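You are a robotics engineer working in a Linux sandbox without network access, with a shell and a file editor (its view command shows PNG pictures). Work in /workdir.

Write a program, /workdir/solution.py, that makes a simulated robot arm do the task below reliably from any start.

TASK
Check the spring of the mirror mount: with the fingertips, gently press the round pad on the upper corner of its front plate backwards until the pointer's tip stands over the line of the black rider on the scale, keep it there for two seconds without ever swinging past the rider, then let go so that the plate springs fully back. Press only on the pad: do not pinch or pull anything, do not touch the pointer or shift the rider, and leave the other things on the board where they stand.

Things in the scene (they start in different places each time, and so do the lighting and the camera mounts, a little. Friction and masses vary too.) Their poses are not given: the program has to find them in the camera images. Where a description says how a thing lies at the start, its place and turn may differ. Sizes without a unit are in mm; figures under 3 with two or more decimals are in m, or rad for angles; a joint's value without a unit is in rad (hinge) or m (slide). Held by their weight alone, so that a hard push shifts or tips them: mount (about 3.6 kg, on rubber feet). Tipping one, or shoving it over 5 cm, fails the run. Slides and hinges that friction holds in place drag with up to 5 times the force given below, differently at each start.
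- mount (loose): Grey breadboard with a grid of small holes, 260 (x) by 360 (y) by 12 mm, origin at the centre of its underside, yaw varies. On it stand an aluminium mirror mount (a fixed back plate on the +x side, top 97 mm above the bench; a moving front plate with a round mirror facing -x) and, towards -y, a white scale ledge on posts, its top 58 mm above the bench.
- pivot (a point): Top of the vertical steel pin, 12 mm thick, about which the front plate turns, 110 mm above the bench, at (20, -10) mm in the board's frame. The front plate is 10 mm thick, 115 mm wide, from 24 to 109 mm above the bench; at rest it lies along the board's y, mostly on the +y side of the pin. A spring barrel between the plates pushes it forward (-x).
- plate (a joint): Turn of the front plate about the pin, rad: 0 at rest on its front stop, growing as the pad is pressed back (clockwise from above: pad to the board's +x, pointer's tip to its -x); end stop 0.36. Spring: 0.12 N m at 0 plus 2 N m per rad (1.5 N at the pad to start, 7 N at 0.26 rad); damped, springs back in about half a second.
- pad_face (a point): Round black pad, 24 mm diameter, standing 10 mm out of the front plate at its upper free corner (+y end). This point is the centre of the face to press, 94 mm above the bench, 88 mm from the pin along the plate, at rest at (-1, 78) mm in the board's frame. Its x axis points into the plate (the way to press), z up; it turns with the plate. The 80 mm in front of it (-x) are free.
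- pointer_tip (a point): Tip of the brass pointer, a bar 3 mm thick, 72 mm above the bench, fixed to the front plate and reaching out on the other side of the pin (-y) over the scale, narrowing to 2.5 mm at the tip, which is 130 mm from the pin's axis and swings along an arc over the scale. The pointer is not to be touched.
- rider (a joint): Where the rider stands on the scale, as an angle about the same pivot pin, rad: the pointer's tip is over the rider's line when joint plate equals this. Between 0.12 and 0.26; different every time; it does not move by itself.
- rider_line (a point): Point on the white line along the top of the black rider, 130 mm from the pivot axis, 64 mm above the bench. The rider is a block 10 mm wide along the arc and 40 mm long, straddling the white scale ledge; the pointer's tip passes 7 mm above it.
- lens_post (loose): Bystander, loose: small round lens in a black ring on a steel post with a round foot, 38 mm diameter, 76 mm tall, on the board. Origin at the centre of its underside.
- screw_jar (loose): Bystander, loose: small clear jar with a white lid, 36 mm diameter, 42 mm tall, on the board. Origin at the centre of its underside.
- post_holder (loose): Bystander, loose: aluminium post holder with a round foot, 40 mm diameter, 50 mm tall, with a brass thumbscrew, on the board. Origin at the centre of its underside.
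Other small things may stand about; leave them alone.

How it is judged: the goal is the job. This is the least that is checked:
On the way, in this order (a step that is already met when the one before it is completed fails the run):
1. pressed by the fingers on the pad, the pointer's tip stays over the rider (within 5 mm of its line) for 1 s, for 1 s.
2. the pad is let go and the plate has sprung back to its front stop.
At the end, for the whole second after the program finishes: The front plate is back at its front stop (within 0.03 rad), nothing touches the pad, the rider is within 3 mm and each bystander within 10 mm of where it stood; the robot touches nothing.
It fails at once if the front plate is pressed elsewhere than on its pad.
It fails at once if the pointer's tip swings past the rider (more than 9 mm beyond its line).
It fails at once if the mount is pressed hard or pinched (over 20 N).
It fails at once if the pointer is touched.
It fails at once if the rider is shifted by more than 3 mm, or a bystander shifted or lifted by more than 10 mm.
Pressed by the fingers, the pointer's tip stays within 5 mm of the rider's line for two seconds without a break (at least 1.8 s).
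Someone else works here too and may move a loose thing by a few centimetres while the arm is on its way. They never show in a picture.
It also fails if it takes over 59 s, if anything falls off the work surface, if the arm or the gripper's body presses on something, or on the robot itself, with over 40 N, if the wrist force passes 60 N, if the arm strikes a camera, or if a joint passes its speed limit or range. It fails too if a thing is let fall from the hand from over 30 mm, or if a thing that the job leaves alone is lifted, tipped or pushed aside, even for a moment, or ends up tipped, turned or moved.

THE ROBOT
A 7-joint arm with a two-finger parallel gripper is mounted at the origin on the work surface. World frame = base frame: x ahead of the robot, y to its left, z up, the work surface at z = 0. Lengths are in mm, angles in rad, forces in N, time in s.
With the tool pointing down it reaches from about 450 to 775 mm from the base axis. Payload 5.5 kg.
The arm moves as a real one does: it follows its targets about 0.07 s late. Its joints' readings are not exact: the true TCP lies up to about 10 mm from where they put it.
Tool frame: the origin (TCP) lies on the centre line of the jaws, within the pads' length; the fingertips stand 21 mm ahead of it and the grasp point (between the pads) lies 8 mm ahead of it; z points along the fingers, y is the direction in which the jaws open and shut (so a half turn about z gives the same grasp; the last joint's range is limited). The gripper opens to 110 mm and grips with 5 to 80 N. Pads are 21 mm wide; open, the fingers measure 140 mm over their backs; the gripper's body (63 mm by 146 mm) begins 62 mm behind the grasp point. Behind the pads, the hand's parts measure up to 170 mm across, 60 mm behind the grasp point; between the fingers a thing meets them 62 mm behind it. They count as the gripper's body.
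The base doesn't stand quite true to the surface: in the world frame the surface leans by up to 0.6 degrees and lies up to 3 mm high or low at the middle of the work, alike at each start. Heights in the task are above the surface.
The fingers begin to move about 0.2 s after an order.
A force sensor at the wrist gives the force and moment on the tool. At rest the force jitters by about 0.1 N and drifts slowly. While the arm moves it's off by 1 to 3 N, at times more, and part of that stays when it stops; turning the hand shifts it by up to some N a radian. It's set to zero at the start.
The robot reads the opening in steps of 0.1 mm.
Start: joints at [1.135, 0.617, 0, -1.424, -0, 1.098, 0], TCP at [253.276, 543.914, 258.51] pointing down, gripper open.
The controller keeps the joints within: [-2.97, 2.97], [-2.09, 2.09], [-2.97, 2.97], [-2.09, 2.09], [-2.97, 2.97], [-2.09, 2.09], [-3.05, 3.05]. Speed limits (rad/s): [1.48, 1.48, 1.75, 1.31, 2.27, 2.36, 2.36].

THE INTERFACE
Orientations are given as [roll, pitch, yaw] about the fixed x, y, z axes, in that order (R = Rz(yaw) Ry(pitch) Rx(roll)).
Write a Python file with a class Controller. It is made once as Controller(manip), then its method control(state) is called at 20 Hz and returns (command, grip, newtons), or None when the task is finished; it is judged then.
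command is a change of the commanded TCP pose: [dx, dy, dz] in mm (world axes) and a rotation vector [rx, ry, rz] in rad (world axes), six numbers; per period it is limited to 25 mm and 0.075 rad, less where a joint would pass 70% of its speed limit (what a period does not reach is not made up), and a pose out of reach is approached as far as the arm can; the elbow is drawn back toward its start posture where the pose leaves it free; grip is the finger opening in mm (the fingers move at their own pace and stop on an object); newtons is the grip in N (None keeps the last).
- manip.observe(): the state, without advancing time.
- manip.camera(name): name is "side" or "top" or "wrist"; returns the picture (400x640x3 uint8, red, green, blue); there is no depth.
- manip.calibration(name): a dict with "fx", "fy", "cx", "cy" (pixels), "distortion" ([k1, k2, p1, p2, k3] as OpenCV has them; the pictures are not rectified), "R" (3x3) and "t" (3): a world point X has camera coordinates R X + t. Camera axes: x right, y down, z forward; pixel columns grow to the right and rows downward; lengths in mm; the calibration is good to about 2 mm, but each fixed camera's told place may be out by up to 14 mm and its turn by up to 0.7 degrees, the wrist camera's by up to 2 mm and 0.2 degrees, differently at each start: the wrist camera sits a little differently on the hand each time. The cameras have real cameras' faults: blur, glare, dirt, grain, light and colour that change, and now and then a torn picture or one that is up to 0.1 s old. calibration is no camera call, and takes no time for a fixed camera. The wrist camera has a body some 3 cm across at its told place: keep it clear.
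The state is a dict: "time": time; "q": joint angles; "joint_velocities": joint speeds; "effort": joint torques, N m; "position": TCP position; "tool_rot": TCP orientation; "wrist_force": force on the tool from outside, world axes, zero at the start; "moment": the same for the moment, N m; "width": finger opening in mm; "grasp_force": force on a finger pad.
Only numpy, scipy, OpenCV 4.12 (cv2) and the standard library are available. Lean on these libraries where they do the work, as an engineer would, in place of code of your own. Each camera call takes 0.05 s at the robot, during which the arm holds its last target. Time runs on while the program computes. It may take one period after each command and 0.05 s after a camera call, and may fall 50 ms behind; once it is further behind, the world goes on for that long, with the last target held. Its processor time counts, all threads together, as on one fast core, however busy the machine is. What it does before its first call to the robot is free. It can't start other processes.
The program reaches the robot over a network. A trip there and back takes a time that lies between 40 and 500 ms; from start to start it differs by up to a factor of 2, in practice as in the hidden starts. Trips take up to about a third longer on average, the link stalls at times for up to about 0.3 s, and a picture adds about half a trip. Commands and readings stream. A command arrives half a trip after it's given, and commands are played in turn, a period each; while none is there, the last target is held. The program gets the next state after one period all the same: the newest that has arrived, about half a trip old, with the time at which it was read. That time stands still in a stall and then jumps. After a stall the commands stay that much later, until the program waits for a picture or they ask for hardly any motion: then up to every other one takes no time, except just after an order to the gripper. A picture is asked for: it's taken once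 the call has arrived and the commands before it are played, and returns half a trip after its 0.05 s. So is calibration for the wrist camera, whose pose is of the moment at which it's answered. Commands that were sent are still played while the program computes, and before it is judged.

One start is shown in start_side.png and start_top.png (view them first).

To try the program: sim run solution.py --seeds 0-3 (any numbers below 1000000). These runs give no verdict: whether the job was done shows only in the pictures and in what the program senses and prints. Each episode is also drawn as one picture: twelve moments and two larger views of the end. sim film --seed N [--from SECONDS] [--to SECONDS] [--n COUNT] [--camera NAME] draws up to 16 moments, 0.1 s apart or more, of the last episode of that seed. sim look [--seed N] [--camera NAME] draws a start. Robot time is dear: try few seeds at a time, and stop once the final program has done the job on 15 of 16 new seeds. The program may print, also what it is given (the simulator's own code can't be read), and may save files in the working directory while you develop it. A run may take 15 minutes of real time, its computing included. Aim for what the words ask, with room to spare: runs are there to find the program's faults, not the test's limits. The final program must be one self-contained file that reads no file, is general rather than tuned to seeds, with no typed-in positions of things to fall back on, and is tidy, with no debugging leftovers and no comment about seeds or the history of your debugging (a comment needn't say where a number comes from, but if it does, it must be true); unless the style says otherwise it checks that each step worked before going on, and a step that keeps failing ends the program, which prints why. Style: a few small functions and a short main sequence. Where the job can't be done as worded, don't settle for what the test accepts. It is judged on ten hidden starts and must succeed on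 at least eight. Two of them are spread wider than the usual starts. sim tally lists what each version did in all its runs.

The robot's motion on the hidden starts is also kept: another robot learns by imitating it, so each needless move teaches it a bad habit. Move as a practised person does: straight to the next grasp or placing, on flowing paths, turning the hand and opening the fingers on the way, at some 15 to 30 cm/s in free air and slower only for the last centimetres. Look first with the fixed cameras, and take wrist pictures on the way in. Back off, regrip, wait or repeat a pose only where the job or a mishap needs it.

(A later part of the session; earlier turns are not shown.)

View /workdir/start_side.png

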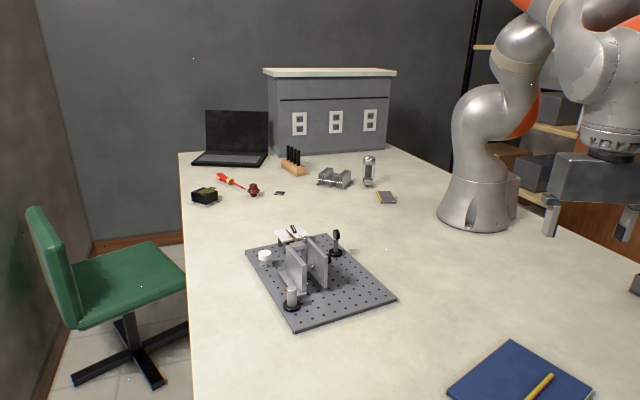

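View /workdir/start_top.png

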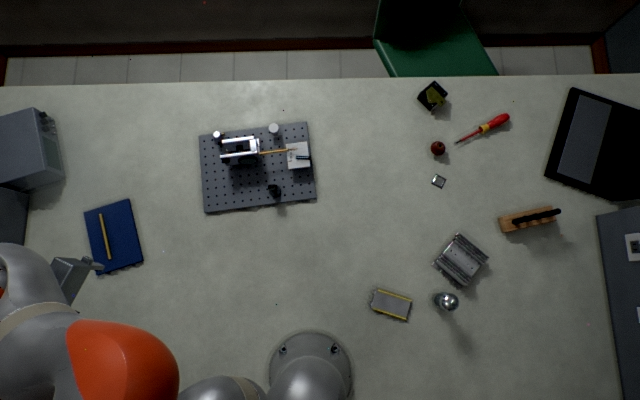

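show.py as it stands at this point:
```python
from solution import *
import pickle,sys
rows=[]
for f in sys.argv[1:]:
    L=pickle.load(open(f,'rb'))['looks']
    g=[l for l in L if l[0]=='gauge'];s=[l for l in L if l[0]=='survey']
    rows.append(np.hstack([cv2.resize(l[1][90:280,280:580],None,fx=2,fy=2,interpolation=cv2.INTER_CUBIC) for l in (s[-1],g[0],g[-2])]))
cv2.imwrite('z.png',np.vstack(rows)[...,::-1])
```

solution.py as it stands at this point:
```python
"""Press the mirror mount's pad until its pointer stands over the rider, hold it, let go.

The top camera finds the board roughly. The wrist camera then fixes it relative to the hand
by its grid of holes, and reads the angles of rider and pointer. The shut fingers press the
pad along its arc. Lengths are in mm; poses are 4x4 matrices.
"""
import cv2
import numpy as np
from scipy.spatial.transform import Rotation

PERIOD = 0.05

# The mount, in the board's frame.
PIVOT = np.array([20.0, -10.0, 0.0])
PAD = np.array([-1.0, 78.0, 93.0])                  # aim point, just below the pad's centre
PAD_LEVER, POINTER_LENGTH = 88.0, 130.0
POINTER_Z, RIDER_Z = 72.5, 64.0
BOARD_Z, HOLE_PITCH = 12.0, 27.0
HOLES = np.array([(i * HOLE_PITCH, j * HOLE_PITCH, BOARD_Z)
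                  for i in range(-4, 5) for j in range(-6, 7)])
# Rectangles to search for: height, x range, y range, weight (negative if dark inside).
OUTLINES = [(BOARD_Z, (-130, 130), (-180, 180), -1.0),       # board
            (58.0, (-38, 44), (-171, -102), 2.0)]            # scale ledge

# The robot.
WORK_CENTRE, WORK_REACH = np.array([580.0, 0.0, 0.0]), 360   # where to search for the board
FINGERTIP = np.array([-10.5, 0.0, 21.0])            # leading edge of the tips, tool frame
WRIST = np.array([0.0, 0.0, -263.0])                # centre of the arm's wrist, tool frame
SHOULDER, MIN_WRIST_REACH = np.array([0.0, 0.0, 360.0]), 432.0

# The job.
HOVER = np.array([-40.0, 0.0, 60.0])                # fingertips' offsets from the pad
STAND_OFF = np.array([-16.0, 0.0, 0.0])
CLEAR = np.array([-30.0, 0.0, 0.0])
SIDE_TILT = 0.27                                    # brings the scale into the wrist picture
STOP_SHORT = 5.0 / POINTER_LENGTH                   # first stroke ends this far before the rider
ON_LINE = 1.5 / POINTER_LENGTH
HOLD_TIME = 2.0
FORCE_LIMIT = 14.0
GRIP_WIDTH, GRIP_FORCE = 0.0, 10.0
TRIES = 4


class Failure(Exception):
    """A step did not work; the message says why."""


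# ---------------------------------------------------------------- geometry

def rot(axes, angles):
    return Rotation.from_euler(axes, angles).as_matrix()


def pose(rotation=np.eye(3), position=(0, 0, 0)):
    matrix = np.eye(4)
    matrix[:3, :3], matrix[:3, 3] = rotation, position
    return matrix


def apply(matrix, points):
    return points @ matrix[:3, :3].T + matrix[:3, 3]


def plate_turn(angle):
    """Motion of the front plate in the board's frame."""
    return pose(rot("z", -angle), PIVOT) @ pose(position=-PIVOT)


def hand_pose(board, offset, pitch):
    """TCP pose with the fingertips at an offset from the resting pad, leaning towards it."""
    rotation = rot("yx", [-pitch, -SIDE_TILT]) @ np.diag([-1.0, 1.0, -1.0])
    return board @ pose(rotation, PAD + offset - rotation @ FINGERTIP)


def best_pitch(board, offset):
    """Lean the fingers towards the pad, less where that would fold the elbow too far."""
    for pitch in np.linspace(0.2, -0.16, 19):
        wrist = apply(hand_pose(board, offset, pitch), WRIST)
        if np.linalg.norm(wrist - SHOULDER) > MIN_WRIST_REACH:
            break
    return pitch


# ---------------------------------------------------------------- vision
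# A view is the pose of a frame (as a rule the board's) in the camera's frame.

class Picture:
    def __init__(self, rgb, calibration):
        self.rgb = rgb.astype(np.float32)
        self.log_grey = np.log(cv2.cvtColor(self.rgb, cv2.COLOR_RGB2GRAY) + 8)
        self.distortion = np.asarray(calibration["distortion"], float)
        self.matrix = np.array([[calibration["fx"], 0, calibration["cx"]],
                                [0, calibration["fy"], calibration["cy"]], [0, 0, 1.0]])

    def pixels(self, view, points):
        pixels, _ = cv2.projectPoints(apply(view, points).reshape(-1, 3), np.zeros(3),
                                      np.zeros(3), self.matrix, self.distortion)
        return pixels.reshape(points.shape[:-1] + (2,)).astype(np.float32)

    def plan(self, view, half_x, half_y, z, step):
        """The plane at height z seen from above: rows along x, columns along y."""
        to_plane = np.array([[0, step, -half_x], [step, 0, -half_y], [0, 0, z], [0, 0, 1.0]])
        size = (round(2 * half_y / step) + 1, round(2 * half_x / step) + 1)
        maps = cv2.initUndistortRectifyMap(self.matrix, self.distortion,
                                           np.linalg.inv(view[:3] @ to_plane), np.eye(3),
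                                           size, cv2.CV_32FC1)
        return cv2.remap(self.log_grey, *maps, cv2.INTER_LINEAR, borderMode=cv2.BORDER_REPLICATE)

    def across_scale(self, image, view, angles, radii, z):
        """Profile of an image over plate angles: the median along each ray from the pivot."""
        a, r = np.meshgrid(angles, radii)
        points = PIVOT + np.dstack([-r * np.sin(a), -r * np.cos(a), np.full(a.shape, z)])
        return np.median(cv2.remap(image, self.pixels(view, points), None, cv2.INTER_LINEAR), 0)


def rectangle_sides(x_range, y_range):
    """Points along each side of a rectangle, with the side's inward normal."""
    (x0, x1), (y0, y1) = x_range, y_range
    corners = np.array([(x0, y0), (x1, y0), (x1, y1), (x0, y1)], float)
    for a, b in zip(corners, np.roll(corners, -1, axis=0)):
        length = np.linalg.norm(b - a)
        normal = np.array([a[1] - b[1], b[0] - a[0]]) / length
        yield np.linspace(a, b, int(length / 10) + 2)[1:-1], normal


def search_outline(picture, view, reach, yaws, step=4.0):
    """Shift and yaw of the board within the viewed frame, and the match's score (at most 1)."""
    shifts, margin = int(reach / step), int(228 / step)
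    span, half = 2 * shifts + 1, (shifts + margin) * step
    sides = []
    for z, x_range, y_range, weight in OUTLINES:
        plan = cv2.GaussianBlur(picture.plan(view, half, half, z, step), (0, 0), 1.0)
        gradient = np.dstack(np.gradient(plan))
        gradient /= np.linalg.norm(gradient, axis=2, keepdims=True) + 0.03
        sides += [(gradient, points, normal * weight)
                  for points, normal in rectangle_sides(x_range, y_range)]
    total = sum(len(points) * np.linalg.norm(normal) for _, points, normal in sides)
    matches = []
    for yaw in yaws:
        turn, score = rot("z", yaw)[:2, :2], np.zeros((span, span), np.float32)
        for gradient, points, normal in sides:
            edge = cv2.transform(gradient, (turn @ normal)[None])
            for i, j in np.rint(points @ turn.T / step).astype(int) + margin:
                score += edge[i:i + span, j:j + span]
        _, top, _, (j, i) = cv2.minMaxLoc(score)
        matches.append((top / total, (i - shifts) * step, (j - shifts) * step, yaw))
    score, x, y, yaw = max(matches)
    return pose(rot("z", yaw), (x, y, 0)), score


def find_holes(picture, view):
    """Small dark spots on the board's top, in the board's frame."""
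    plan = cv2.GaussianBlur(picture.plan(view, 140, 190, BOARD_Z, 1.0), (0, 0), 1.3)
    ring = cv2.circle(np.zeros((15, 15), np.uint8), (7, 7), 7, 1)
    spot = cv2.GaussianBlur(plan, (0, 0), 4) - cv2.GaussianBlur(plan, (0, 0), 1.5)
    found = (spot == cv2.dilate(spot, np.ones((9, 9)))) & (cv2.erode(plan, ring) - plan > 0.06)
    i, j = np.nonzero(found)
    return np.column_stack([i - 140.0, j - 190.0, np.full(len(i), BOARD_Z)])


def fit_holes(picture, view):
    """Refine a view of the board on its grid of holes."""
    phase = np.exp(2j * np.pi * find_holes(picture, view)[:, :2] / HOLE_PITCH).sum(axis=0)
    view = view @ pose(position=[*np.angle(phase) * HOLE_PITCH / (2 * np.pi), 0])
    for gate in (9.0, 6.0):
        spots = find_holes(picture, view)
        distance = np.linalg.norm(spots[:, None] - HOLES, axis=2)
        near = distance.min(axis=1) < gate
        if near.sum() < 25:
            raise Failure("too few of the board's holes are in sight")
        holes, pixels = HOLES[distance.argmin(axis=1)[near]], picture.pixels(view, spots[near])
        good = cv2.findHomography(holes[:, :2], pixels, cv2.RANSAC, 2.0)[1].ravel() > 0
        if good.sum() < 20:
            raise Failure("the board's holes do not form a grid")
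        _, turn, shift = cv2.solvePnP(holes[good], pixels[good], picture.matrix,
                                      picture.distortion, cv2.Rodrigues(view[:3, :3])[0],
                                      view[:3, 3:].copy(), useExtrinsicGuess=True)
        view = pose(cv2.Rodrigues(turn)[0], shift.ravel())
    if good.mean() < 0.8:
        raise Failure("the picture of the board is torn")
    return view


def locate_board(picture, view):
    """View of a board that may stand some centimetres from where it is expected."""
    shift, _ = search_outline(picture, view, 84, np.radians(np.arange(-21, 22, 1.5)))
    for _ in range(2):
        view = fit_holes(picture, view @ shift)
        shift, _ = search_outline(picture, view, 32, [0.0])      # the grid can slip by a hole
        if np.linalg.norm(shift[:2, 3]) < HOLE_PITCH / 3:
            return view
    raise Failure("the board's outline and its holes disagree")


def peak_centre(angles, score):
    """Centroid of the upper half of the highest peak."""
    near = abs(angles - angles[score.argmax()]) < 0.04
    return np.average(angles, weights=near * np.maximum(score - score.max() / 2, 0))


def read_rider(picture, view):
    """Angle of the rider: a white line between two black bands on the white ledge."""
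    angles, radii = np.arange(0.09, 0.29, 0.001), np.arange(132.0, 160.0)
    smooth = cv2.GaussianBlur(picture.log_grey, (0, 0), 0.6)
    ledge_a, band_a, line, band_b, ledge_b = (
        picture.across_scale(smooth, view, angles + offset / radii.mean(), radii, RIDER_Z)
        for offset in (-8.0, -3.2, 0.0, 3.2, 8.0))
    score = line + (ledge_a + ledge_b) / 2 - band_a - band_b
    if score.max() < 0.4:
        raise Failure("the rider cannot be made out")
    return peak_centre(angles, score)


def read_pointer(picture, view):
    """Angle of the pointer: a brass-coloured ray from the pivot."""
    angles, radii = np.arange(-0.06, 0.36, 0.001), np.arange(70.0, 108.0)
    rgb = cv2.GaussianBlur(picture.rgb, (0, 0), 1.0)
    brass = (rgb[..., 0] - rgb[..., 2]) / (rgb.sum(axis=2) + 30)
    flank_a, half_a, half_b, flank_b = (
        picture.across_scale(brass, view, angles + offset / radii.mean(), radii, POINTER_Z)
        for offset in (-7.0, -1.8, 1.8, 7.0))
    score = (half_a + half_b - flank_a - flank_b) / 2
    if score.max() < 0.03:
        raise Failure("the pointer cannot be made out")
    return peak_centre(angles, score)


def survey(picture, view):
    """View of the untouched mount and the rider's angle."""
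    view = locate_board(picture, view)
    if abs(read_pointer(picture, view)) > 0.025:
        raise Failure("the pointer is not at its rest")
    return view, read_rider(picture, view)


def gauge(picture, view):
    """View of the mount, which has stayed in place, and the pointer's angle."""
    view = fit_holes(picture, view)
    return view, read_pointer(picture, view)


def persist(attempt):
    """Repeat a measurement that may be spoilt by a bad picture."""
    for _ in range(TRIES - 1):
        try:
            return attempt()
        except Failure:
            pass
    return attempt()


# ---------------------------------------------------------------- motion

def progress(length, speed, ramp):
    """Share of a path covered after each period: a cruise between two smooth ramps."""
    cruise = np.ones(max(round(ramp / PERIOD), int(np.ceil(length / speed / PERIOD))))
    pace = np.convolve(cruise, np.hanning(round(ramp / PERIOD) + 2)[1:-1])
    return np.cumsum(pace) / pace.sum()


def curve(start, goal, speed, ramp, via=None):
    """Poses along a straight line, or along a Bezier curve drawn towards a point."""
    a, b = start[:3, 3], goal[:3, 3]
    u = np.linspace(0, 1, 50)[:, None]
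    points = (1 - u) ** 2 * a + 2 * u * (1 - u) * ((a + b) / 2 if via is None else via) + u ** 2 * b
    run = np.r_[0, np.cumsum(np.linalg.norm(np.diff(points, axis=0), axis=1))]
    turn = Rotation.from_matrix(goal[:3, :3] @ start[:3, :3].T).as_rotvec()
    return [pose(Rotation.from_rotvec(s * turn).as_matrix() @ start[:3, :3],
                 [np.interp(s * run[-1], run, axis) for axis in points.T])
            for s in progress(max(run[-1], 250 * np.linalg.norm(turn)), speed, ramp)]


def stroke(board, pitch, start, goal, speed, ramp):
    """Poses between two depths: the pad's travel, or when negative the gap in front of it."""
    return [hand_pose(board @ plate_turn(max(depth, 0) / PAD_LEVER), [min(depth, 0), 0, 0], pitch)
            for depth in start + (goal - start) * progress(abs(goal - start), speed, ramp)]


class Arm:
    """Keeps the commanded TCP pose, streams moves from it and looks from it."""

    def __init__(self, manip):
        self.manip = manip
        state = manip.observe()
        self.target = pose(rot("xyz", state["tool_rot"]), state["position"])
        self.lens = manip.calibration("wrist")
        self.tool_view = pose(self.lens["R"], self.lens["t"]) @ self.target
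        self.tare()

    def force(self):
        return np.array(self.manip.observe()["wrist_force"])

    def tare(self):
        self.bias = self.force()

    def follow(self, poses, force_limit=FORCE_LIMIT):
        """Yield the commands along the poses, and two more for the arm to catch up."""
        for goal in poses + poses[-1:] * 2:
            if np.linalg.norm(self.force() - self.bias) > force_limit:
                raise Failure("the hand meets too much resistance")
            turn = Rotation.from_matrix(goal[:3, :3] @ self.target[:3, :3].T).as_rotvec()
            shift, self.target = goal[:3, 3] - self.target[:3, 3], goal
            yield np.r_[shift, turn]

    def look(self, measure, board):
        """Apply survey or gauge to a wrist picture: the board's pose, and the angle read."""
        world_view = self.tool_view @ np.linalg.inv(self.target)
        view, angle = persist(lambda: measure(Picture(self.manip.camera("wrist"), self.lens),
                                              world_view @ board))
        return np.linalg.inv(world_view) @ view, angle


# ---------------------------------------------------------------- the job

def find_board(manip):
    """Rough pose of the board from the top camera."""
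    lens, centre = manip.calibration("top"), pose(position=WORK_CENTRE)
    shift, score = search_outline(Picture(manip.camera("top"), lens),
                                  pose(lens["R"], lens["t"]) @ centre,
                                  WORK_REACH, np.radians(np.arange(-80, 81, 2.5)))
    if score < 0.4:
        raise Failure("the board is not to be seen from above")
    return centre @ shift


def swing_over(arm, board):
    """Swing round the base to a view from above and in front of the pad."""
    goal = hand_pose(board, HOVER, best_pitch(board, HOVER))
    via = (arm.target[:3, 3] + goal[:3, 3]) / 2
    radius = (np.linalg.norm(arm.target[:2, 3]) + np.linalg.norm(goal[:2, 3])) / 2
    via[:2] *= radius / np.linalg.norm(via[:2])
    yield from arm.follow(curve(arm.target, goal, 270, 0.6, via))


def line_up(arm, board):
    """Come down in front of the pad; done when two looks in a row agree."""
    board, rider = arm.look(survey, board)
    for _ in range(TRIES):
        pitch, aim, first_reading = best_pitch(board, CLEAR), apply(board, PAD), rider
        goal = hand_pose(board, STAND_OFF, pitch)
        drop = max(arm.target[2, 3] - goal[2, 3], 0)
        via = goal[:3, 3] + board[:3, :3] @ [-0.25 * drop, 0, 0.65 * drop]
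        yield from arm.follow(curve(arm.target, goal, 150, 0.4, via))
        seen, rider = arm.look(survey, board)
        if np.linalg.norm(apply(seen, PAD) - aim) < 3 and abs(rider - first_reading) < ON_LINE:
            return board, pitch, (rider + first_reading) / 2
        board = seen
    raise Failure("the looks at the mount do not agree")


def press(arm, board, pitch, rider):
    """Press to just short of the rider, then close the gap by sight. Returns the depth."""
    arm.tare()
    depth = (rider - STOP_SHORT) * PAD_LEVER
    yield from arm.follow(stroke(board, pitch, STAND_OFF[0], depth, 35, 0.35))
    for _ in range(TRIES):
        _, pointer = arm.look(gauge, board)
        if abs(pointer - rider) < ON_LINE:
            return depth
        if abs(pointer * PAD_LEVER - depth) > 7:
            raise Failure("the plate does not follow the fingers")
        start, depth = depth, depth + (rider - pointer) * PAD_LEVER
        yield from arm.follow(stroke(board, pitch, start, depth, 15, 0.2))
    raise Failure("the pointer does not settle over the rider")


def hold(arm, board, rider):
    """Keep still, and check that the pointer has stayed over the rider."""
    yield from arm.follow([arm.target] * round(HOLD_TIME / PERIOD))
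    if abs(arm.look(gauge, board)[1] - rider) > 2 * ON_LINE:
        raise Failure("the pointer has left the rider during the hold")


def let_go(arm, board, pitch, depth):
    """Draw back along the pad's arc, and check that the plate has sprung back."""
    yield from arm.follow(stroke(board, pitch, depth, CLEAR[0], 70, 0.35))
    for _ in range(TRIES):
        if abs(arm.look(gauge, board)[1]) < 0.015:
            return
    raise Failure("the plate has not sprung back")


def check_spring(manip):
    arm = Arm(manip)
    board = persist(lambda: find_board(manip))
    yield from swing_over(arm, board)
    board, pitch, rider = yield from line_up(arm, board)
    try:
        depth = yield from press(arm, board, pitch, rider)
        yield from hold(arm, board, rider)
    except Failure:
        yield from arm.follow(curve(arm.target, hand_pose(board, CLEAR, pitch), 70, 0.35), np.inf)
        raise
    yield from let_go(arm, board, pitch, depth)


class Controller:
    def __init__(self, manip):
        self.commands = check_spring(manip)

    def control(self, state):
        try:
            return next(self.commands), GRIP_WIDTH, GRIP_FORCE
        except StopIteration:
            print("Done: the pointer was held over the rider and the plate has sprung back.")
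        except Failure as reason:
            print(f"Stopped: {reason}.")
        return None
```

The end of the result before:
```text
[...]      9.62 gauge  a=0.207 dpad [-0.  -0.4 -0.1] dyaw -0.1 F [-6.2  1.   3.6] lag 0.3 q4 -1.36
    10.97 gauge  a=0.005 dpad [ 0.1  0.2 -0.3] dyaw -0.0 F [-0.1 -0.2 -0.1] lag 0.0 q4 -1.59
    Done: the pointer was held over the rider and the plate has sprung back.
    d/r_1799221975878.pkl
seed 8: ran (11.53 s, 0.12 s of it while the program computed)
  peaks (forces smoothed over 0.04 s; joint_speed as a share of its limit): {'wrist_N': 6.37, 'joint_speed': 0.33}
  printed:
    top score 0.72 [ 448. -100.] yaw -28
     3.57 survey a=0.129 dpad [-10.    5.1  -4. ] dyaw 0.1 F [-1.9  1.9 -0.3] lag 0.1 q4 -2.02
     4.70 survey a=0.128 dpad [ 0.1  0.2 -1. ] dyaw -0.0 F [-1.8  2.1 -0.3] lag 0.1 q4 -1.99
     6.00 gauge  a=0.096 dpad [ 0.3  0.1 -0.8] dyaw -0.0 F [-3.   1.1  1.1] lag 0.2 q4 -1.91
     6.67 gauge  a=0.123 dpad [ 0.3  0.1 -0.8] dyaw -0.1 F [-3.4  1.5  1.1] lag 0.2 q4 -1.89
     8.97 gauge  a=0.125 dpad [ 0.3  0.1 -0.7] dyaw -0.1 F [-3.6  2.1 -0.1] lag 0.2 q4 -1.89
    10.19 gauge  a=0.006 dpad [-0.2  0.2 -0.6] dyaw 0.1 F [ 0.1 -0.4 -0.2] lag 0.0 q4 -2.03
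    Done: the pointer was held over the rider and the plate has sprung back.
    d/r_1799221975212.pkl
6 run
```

```bash
cd /workdir; python3 - <<'E'
from solution import *
import pickle
np.set_printoptions(precision=2,suppress=True,linewidth=150)
L=pickle.load(open('d/r_1799221966227.pkl','rb'))['st']
p=L[0][0]['position'].copy()
for st,r in L:
    if 5.3<st['time']<8.3 or st['time']>10.2: print('%.2f'%st['time'],st['wrist_force'],st['position']-p,st['moment'])
    if r: p+=r[0][:3]
for rr in (420,450,480,720,760):
    o=[]
    for y in (-45,-30,0,30,45):
        B=pose(rot('z',np.radians(y)),[rr,0,0])@pose(position=-PAD*[1,1,0])
        k=best_pitch(B,CLEAR);o.append('%.2f/%d'%(k,np.linalg.norm(apply(hand_pose(B,CLEAR,k),WRIST)-SHOULDER)))
    print(rr,o)
E
```

```text
5.39 [ 0.21 -0.76  0.14] [-0.07 -0.02 -0.01] [ 0.28  0.36 -0.02]
5.47 [ 0.42 -0.6   0.26] [-0.33 -0.09 -0.  ] [ 0.28  0.36 -0.02]
5.53 [ 0.25 -0.58  0.25] [-0.95 -0.26  0.01] [ 0.28  0.36 -0.02]
5.58 [ 0.59 -0.68  0.16] [-1.99 -0.54  0.01] [ 0.28  0.36 -0.02]
5.62 [ 0.2  -0.98  0.23] [-3.36 -0.92  0.02] [ 0.29  0.37 -0.03]
5.67 [ 0.42 -0.48  0.45] [-4.83 -1.32  0.03] [ 0.29  0.38 -0.03]
5.73 [-0.2  -0.75  0.41] [-5.95 -1.64  0.04] [ 0.28  0.38 -0.03]
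5.77 [-0.26 -0.66  0.86] [-7.09 -1.96  0.05] [ 0.29  0.36 -0.01]
5.83 [-0.41 -0.96  0.2 ] [-7.38 -2.03  0.05] [ 0.29  0.38 -0.03]
5.88 [ 1.03 -0.6   0.18] [-7.88 -2.11  0.05] [ 0.29  0.35 -0.02]
5.93 [ 0.31 -0.61  0.57] [-7.86 -2.15  0.06] [ 0.28  0.36 -0.04]
5.98 [ 0.43 -0.15  0.2 ] [-7.94 -2.18  0.06] [ 0.29  0.36 -0.02]
6.02 [ 0.05 -1.07  0.17] [-8.43 -2.83  0.06] [ 0.29  0.36 -0.02]
6.08 [ 0.07 -0.39  0.89] [-8.09 -3.41  0.06] [ 0.3   0.35 -0.02]
6.12 [ 0.12 -0.85  0.38] [-8.05 -4.04  0.05] [ 0.29  0.34 -0.03]
6.17 [ 0.46 -0.72  0.21] [-8.3  -4.71  0.05] [ 0.29  0.34 -0.03]
6.22 [-0.11 -1.01  0.98] [-8.33 -5.24  0.06] [ 0.26  0.36 -0.03]
6.28 [-3.69  0.17  4.39] [-8.08 -5.12 -0.02] [ 0.4   0.93 -0.1 ]
6.33 [-3.93  0.05  3.24] [-8.19 -4.97 -0.02] [ 0.26  0.92 -0.16]
6.38 [-4.13 -0.41  3.61] [-8.54 -4.98 -0.01] [ 0.17  0.94 -0.2 ]
6.43 [-4.53 -0.48  4.34] [-8.3  -4.61 -0.01] [ 0.08  0.97 -0.24]
6.47 [-4.62 -1.    4.1 ] [-8.39 -4.49 -0.  ] [ 0.05  1.01 -0.27]
6.53 [-5.6  -1.45  4.37] [-7.83 -4.03 -0.  ] [ 0.    1.07 -0.29]
6.55 [-5.46 -2.13  5.3 ] [-7.65 -3.86 -0.  ] [ 0.01  1.07 -0.31]
6.63 [-6.04 -2.51  5.04] [-5.13 -2.49 -0.02] [-0.06  1.16 -0.36]
6.68 [-5.25 -1.68  5.96] [-3.6  -1.7  -0.02] [-0.12  1.17 -0.4 ]
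6.73 [-4.92 -1.5   6.33] [-2.23 -1.03 -0.03] [-0.17  1.14 -0.42]
6.77 [-5.01 -1.85  5.56] [-1.55 -0.7  -0.03] [-0.2   1.13 -0.42]
7.09 [-5.61 -2.12  5.72] [-0.41 -0.26 -0.03] [-0.18  1.12 -0.4 ]
7.18 [-5.3  -2.23  5.65] [-0.74 -0.41 -0.02] [-0.18  1.11 -0.4 ]
7.23 [-5.49 -2.35  5.93] [-1.29 -0.65 -0.02] [-0.18  1.11 -0.41]
7.28 [-5.65 -2.62  5.99] [-1.94 -0.92 -0.02] [-0.19  1.15 -0.41]
7.32 [-6.28 -1.88  6.05] [-2.55 -1.18 -0.02] [-0.16  1.16 -0.4 ]
7.37 [-6.3  -2.15  6.29] [-2.93 -1.32 -0.02] [-0.14  1.2  -0.41]
7.43 [-6.19 -0.97  6.72] [-2.69 -1.17 -0.02] [-0.02  1.26 -0.39]
7.47 [-6.25 -1.79  6.17] [-2.29 -0.99 -0.02] [-0.04  1.28 -0.41]
7.53 [-6.56 -1.91  6.35] [-1.65 -0.71 -0.03] [-0.08  1.28 -0.43]
7.58 [-6.56 -2.49  6.82] [-0.97 -0.42 -0.03] [-0.11  1.27 -0.44]
7.87 [-6.08 -2.03  6.89] [-0.37 -0.23 -0.03] [-0.16  1.22 -0.45]
7.92 [-6.36 -2.08  6.56] [-0.36 -0.23 -0.03] [-0.16  1.22 -0.44]
8.00 [-6.1  -2.24  6.69] [-0.37 -0.22 -0.03] [-0.16  1.22 -0.45]
8.05 [-6.19 -1.99  6.88] [-0.37 -0.23 -0.03] [-0.18  1.22 -0.45]
8.10 [-6.3  -2.04  6.8 ] [-0.37 -0.23 -0.03] [-0.16  1.23 -0.44]
8.15 [-6.27 -2.02  6.81] [-0.37 -0.23 -0.03] [-0.17  1.22 -0.45]
8.20 [-6.22 -1.91  6.48] [-0.37 -0.15 -0.05] [-0.09  1.24 -0.43]
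8.25 [-6.3  -1.09  6.52] [-0.38 -0.17 -0.05] [-0.01  1.27 -0.41]
10.29 [-6.29 -1.45  6.19] [-0.26 -0.14 -0.05] [-0.03  1.29 -0.43]
10.35 [-6.66 -1.27  6.21] [ 0.31  0.11 -0.06] [-0.03  1.29 -0.42]
10.40 [-6.53 -1.41  6.67] [ 1.66  0.68 -0.06] [-0.03  1.29 -0.43]
10.44 [-6.06 -1.66  6.1 ] [ 3.86  1.67 -0.08] [-0.05  1.26 -0.42]
10.47 [-6.12 -1.52  6.21] [ 6.76  3.07 -0.1 ] [-0.04  1.26 -0.42]
10.48 [-6.11 -1.27  6.28] [10.06  4.81 -0.12] [-0.04  1.26 -0.42]
10.57 [-4.69 -1.54  5.26] [12.71  6.55 -0.18] [ 0.01  1.15 -0.39]
10.65 [-6.69 -2.18  4.67] [13.64  7.58 -0.19] [ 0.27  1.19 -0.29]
10.70 [-6.68 -0.15  5.03] [15.85  9.3  -0.19] [ 0.42  1.3  -0.26]
10.76 [-2.39 -2.5   2.36] [18.05 10.17 -0.18] [-0.02  0.86 -0.31]
10.80 [-1.83 -1.33  1.25] [19.3  10.04 -0.22] [ 0.16  0.76 -0.22]
10.84 [-1.6  -0.31  2.01] [19.98  9.55 -0.25] [ 0.31  0.69 -0.15]
10.88 [-1.56  0.11  1.68] [20.53  8.87 -0.26] [ 0.39  0.64 -0.08]
10.93 [-1.12  0.64  2.25] [21.09  8.1  -0.26] [ 0.46  0.55 -0.04]
10.97 [-0.35 -1.93  0.39] [21.71  7.24 -0.25] [ 0.31  0.41 -0.01]
11.05 [-0.49 -1.46  0.61] [19.45  5.18 -0.13] [ 0.24  0.36 -0.04]
11.11 [ 0.39 -0.76  1.24] [18.41  4.81 -0.12] [ 0.29  0.35 -0.02]
11.15 [ 1.68 -0.27  0.35] [17.76  4.75 -0.12] [ 0.29  0.34 -0.02]
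11.21 [ 1.26 -0.83  0.61] [15.16  4.18 -0.11] [ 0.29  0.33 -0.04]
11.26 [ 0.62 -0.87  0.01] [12.39  3.4  -0.09] [ 0.29  0.34 -0.03]
11.31 [ 0.91 -0.96 -0.02] [ 9.23  2.53 -0.07] [ 0.29  0.36 -0.03]
11.35 [ 0.36 -0.49  0.35] [ 6.65  1.82 -0.06] [ 0.29  0.36 -0.04]
11.40 [-0.26 -0.59  0.42] [ 3.96  1.08 -0.04] [ 0.28  0.38 -0.04]
420 ['0.12/433', '-0.02/435', '-0.16/431', '-0.16/392', '-0.16/374']
450 ['0.20/450', '0.12/435', '-0.06/433', '-0.16/422', '-0.16/404']
480 ['0.20/479', '0.20/447', '0.04/434', '-0.10/435', '-0.16/433']
720 ['0.20/713', '0.20/682', '0.20/627', '0.20/599', '0.20/599']
760 ['0.20/753', '0.20/721', '0.20/667', '0.20/639', '0.20/639']
```

```bash
cd /workdir; python3 - <<'E'
s=open('solution.py').read()
def rep(a,b):
    global s
    assert s.count(a)==1,a
    s=s.replace(a,b)
rep('''    view = fit_holes(picture, view)
    return view, read_pointer(picture, view)
''','''    seen = fit_holes(picture, view)
    if np.linalg.norm(apply(seen, PAD) - apply(view, PAD)) > 4:
        raise Failure("the mount is not where it stood")
    return seen, read_pointer(picture, seen)
''')
rep('''    return board @ pose(rotation, PAD + offset - rotation @ FINGERTIP)
''','''    rim = np.array([PAD_RIM * np.tan(min(pitch, 0)), 0, 0])      # leaning back, they meet the rim
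    return board @ pose(rotation, PAD + offset + rim - rotation @ FINGERTIP)
''')
rep('''PAD_LEVER, POINTER''','''PAD_RIM = 13.0                                      # top of the pad above the aim point
PAD_LEVER, POINTER''')
rep('np.linspace(0.2, -0.16, 19)','np.linspace(0.2, -0.3, 26)')
rep('FORCE_LIMIT = 14.0','FORCE_LIMIT = 16.0')
rep('''    if abs(arm.look(gauge, board)[1] - rider) > 2 * ON_LINE:
        raise Failure("the pointer has left the rider during the hold")
''','''    _, pointer = arm.look(gauge, board)
    if abs(pointer - rider) > 2 * ON_LINE:
        raise Failure("the pointer has left the rider during the hold")
    print(f"Held the pointer at {pointer:.3f} rad over the rider at {rider:.3f} rad.")
''')
rep('Done: the pointer was held over the rider and the plate has sprung back.','Done: the plate has sprung back.')
open('solution.py','w').write(s)
E
python3 stress.py
(cat solution.py log_tail.py; echo 'def best_pitch(b,o): return -0.3') > dev2.py; sim run dev2.py --seeds 9-9; python3 show.py $(ls d/r_* | tail -1)
```

View /workdir/z.png

```text
rider score min 1.0172105 pointer 0.07128409
none 71 max pad/tip err [0.8 0.6] p90 [0.5 0.3] {'gauge:the mount is not where it stood': 9}
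noise 77 max pad/tip err [0.7 0.5] p90 [0.5 0.3] {'gauge:the mount is not where it stood': 3}
blur 74 max pad/tip err [0.9 0.5] p90 [0.6 0.3] {'gauge:the mount is not where it stood': 6}
bright 74 max pad/tip err [0.8 1.4] p90 [0.5 0.3] {'gauge:the mount is not where it stood': 6}
glare 71 max pad/tip err [0.8 0.9] p90 [0.6 0.5] {'gauge:the pointer cannot be made out': 2, 'gauge:the mount is not where it stood': 4, 'survey:the rider cannot be made out': 1, 'survey:the pointer cannot be made out': 2}
tear 35 max pad/tip err [24.8  3.6] p90 [14.9  1.2] {'gauge:the picture of the board is torn': 10, 'gauge:the mount is not where it stood': 28, 'survey:the pointer is not at its rest': 3, 'survey:the picture of the board is torn': 3, "survey:the board's outline and its holes disagree": 1}
seed 9: ran (12.18 s, 0.12 s of it while the program computed)
  peaks (forces smoothed over 0.04 s; joint_speed as a share of its limit): {'wrist_N': 6.94, 'joint_speed': 0.31}
  printed:
    top score 0.76 [572.  44.] yaw -10
     3.33 survey a=0.229 dpad [-14.4  -4.3  -4.4] dyaw 0.2 F [-0.5 -0.3 -0.1] lag 0.1 q4 -1.29
     4.53 survey a=0.229 dpad [ 0.2  0.1 -0.2] dyaw -0.0 F [-0.7 -0.4  0.3] lag 0.1 q4 -1.26
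     6.16 gauge  a=0.185 dpad [-0. -0.  0.] dyaw 0.0 F [-5.5  2.   0.4] lag 0.4 q4 -1.10
     7.00 gauge  a=0.227 dpad [ 0.3  0.4 -0.1] dyaw -0.0 F [-6.2  1.8  1. ] lag 0.4 q4 -1.08
     9.40 gauge  a=0.226 dpad [ 0.2  0.3 -0.1] dyaw -0.1 F [-6.   2.   1.2] lag 0.4 q4 -1.08
    Held the pointer at 0.226 rad over the rider at 0.229 rad.
    10.82 gauge  a=0.005 dpad [ 0.1  0.2 -0.2] dyaw 0.0 F [ 0.5 -0.2 -0.2] lag 0.0 q4 -1.31
    Done: the plate has sprung back.
    d/r_1799222066448.pkl
seed 9 drawn, picture: /workdir/pics/film_16_9.png
1 run
```

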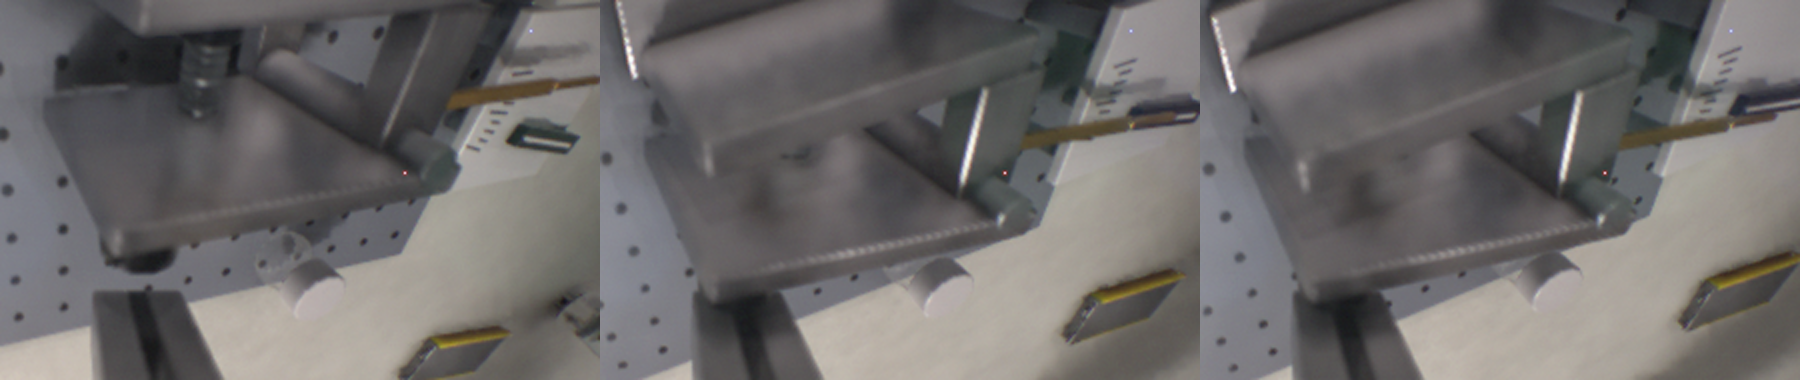

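```bash
cd /workdir; cat > t5.py <<'E'
import solution as S
from solution import *
import pickle,glob
sc=[];_p=S.peak_centre
def pc(a,s): sc.append((s.max(),s[abs(a-a[s.argmax()])>.05].max()));return _p(a,s)
S.peak_centre=pc
for f in sorted(glob.glob('d/r_*')):
    sc.clear();L=pickle.load(open(f,'rb'))['looks']
    for n,im,c,v,a in L: read_pointer(Picture(im,c),v)
    p=np.array(sc);sc.clear()
    for n,im,c,v,a in L[:2]: read_rider(Picture(im,c),v)
    print(f,p[:,0].round(2),p[:,1].max().round(3),np.round(sc,2).ravel())
E
python3 t5.py; python3 show.py $(ls d/r_* | tail -7|head -6)
```

View /workdir/z.png

```text
d/r_1799221913920.pkl [0.13 0.11 0.13 0.14 0.14 0.11] 0.015 [1.13 0.41 1.54 0.59]
d/r_1799221914240.pkl [0.16 0.15 0.18 0.17 0.17 0.16] 0.018 [1.63 0.65 1.83 0.65]
d/r_1799221914746.pkl [0.16 0.16 0.18 0.17 0.17 0.16] 0.039 [2.05 0.72 2.15 0.72]
d/r_1799221964490.pkl [0.21 0.22 0.22 0.22 0.22 0.22] 0.027 [2.07 0.89 2.61 0.88]
d/r_1799221964692.pkl [0.17 0.19 0.19 0.2  0.2  0.18] 0.016 [1.84 0.8  2.3  0.92]
d/r_1799221965504.pkl [0.16 0.18 0.19 0.18 0.18 0.17] 0.031 [1.57 0.53 1.81 0.65]
d/r_1799221966227.pkl [0.1  0.08 0.08 0.07 0.07 0.08] 0.017 [1.25 0.4  1.25 0.37]
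d/r_1799221975212.pkl [0.16 0.16 0.13 0.13 0.13 0.16] 0.017 [1.02 0.4  1.25 0.49]
d/r_1799221975878.pkl [0.18 0.18 0.19 0.18 0.18 0.17] 0.027 [1.7  0.66 2.14 0.85]
d/r_1799222066448.pkl [0.16 0.13 0.11 0.1  0.11 0.14] 0.03 [1.68 0.54 1.34 0.4 ]
```

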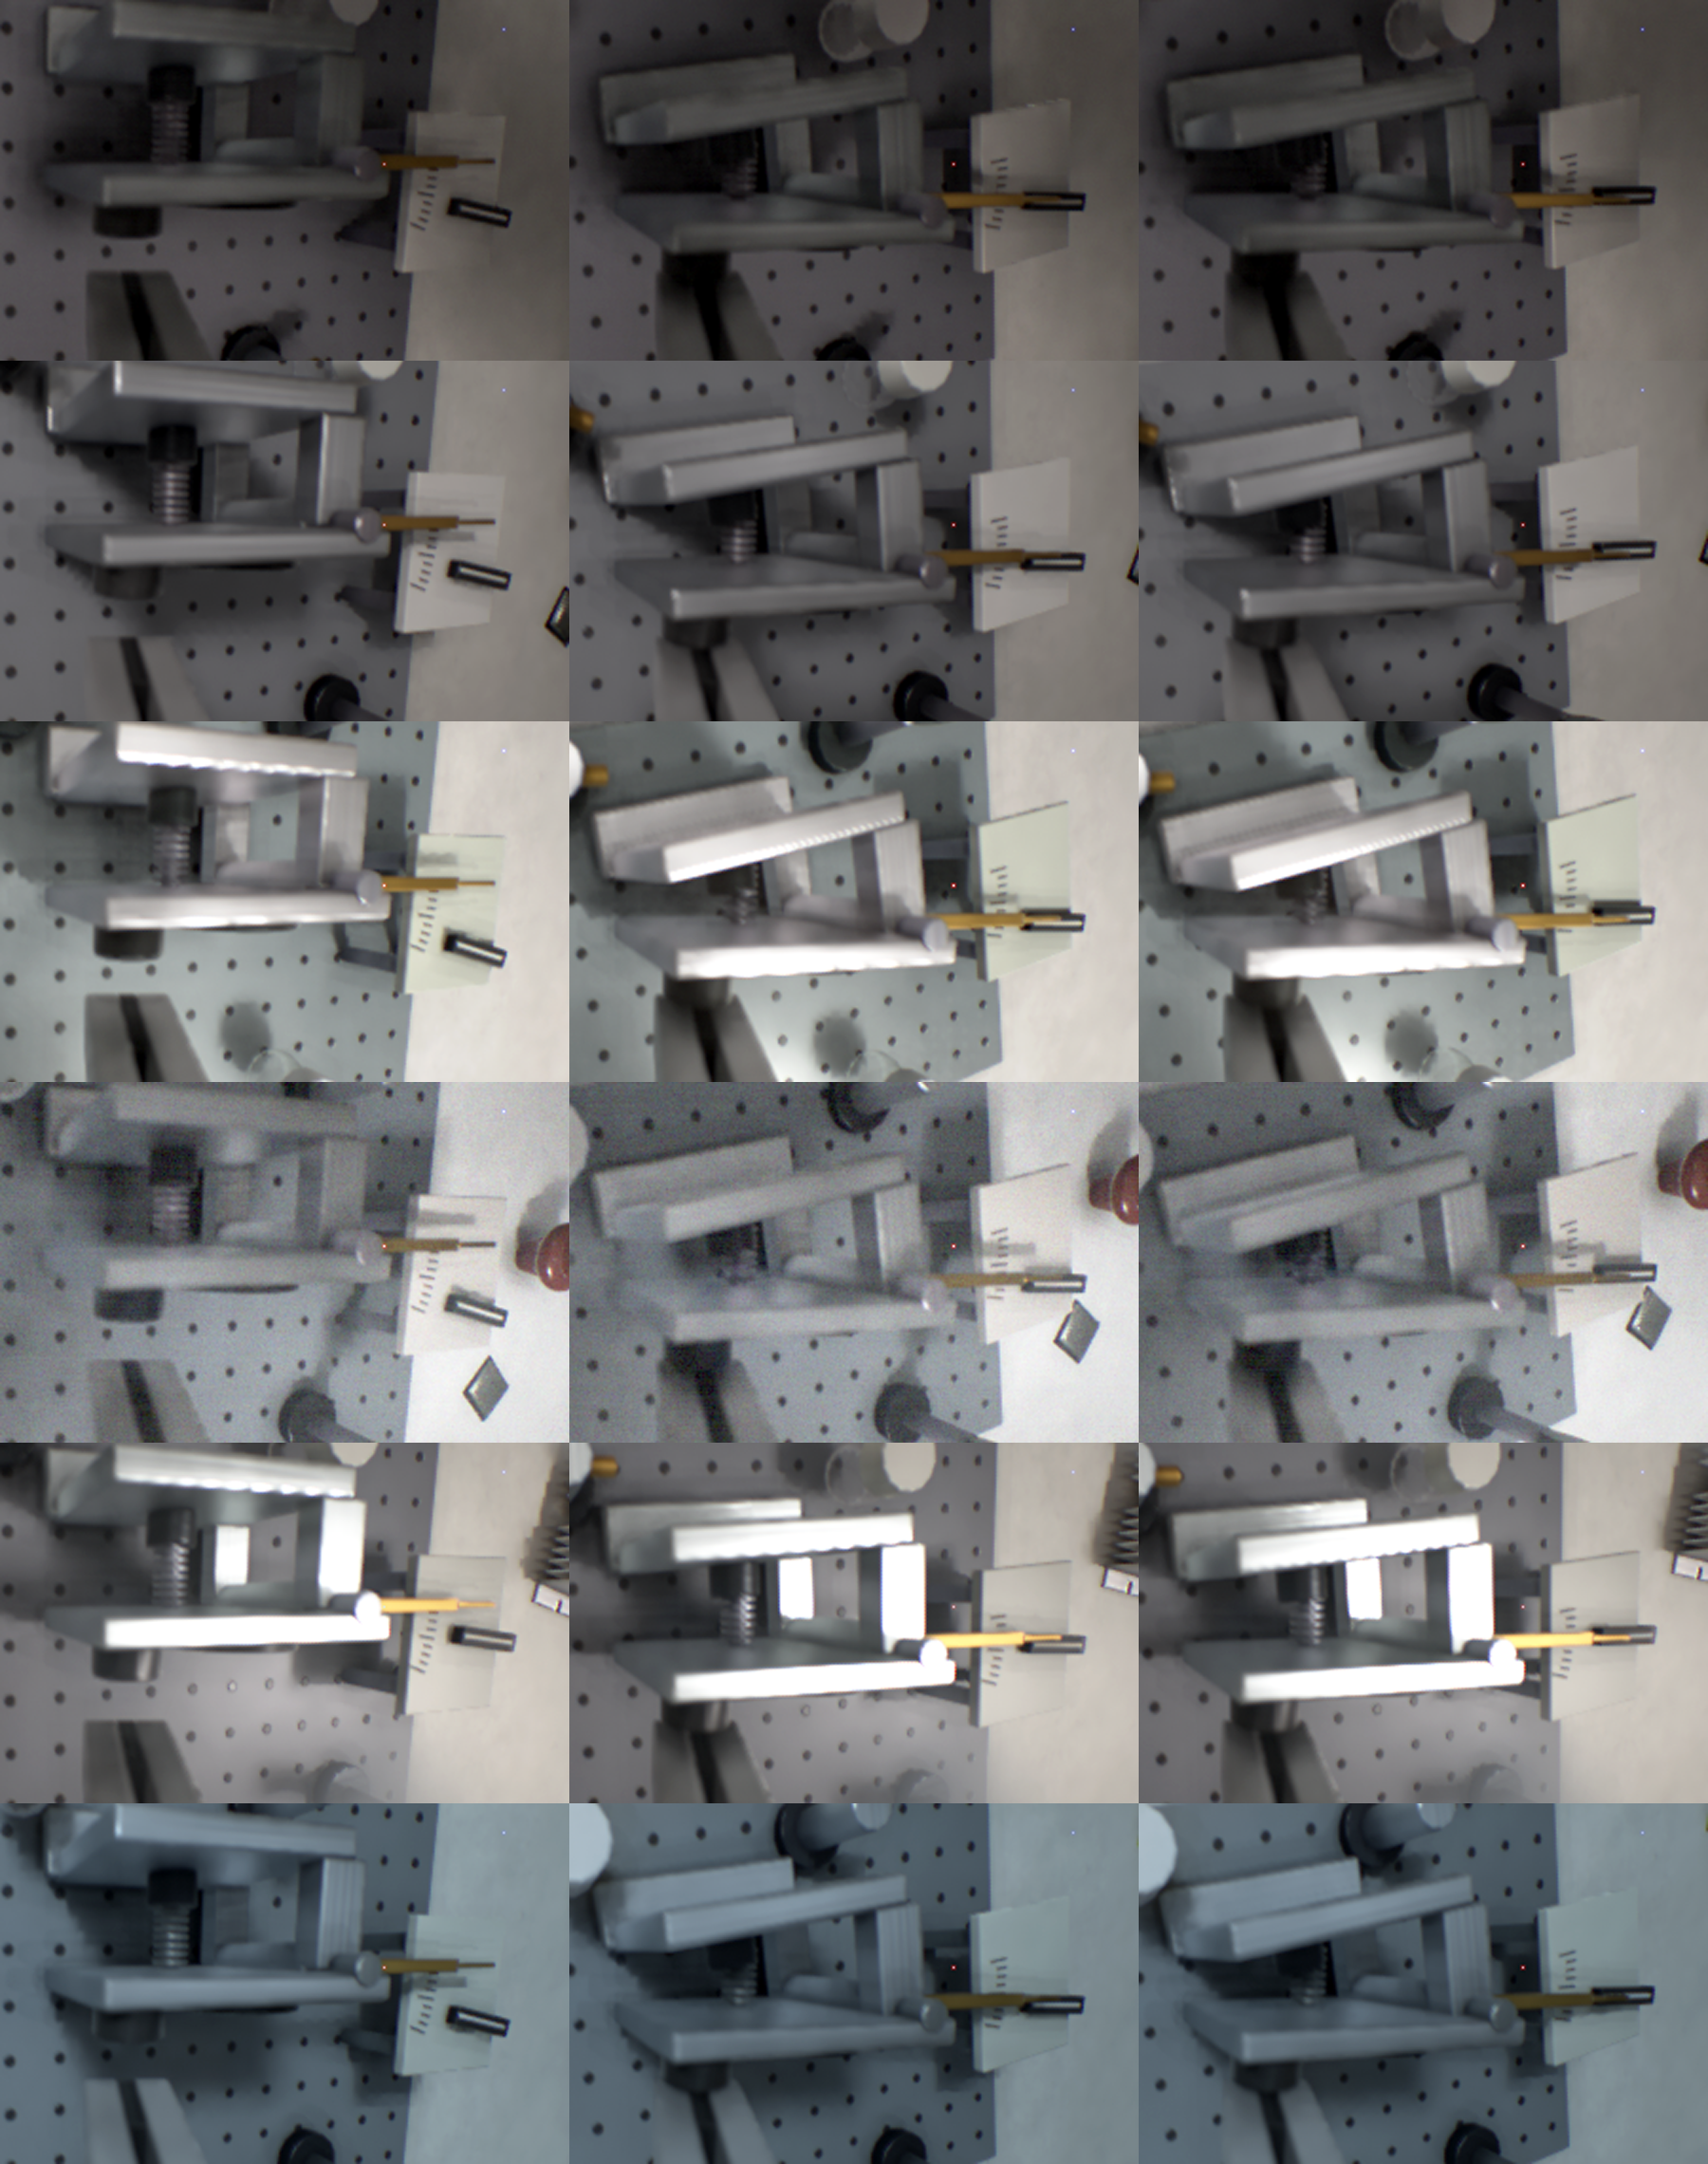

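```bash
cd /workdir; sed -i 's/if score.max() < 0.4:/if score.max() < 0.25:/; s/if score.max() < 0.03:/if score.max() < 0.02:/' solution.py; awk 'length>100' solution.py; sim run solution.py --seeds 100-107; 
```

```text
seed 100: ran (12.2 s, 0.12 s of it while the program computed)
  peaks (forces smoothed over 0.04 s; joint_speed as a share of its limit): {'wrist_N': 6.79, 'joint_speed': 0.31}
  printed:
    Held the pointer at 0.196 rad over the rider at 0.197 rad.
    Done: the plate has sprung back.
seed 101: ran (12.32 s, 0.12 s of it while the program computed)
  peaks (forces smoothed over 0.04 s; joint_speed as a share of its limit): {'wrist_N': 7.13, 'joint_speed': 0.4}
  printed:
    Held the pointer at 0.209 rad over the rider at 0.217 rad.
    Done: the plate has sprung back.
seed 102: ran (13.5 s, 0.12 s of it while the program computed)
  peaks (forces smoothed over 0.04 s; joint_speed as a share of its limit): {'wrist_N': 8.08, 'joint_speed': 0.31}
  printed:
    Held the pointer at 0.201 rad over the rider at 0.204 rad.
    Done: the plate has sprung back.
seed 103: ran (12.77 s, 0.12 s of it while the program computed)
  peaks (forces smoothed over 0.04 s; joint_speed as a share of its limit): {'wrist_N': 10.19, 'joint_speed': 0.32}
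  printed:
    Held the pointer at 0.243 rad over the rider at 0.249 rad.
    Done: the plate has sprung back.
seed 104: ran (11.43 s, 0.12 s of it while the program computed)
  peaks (forces smoothed over 0.04 s; joint_speed as a share of its limit): {'wrist_N': 5.46, 'joint_speed': 0.33}
  printed:
    Held the pointer at 0.158 rad over the rider at 0.160 rad.
    Done: the plate has sprung back.
seed 105: ran (12.15 s, 0.12 s of it while the program computed)
  peaks (forces smoothed over 0.04 s; joint_speed as a share of its limit): {'wrist_N': 7.23, 'joint_speed': 0.44}
  printed:
    Held the pointer at 0.209 rad over the rider at 0.207 rad.
    Done: the plate has sprung back.
seed 106: ran (12.57 s, 0.13 s of it while the program computed)
  peaks (forces smoothed over 0.04 s; joint_speed as a share of its limit): {'wrist_N': 9.79, 'joint_speed': 0.31}
  printed:
    Held the pointer at 0.223 rad over the rider at 0.230 rad.
    Done: the plate has sprung back.
seed 107: ran (11.47 s, 0.13 s of it while the program computed)
  peaks (forces smoothed over 0.04 s; joint_speed as a share of its limit): {'wrist_N': 6.63, 'joint_speed': 0.31}
  printed:
    Held the pointer at 0.160 rad over the rider at 0.166 rad.
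    Done: the plate has sprung back.
seed 100 drawn, picture: /workdir/pics/film_24_100.png
seed 101 drawn, picture: /workdir/pics/film_24_101.png
seed 102 drawn, picture: /workdir/pics/film_24_102.png
seed 103 drawn, picture: /workdir/pics/film_24_103.png
seed 104 drawn, picture: /workdir/pics/film_24_104.png
seed 105 drawn, picture: /workdir/pics/film_24_105.png
seed 106 drawn, picture: /workdir/pics/film_24_106.png
seed 107 drawn, picture: /workdir/pics/film_24_107.png
8 run
```

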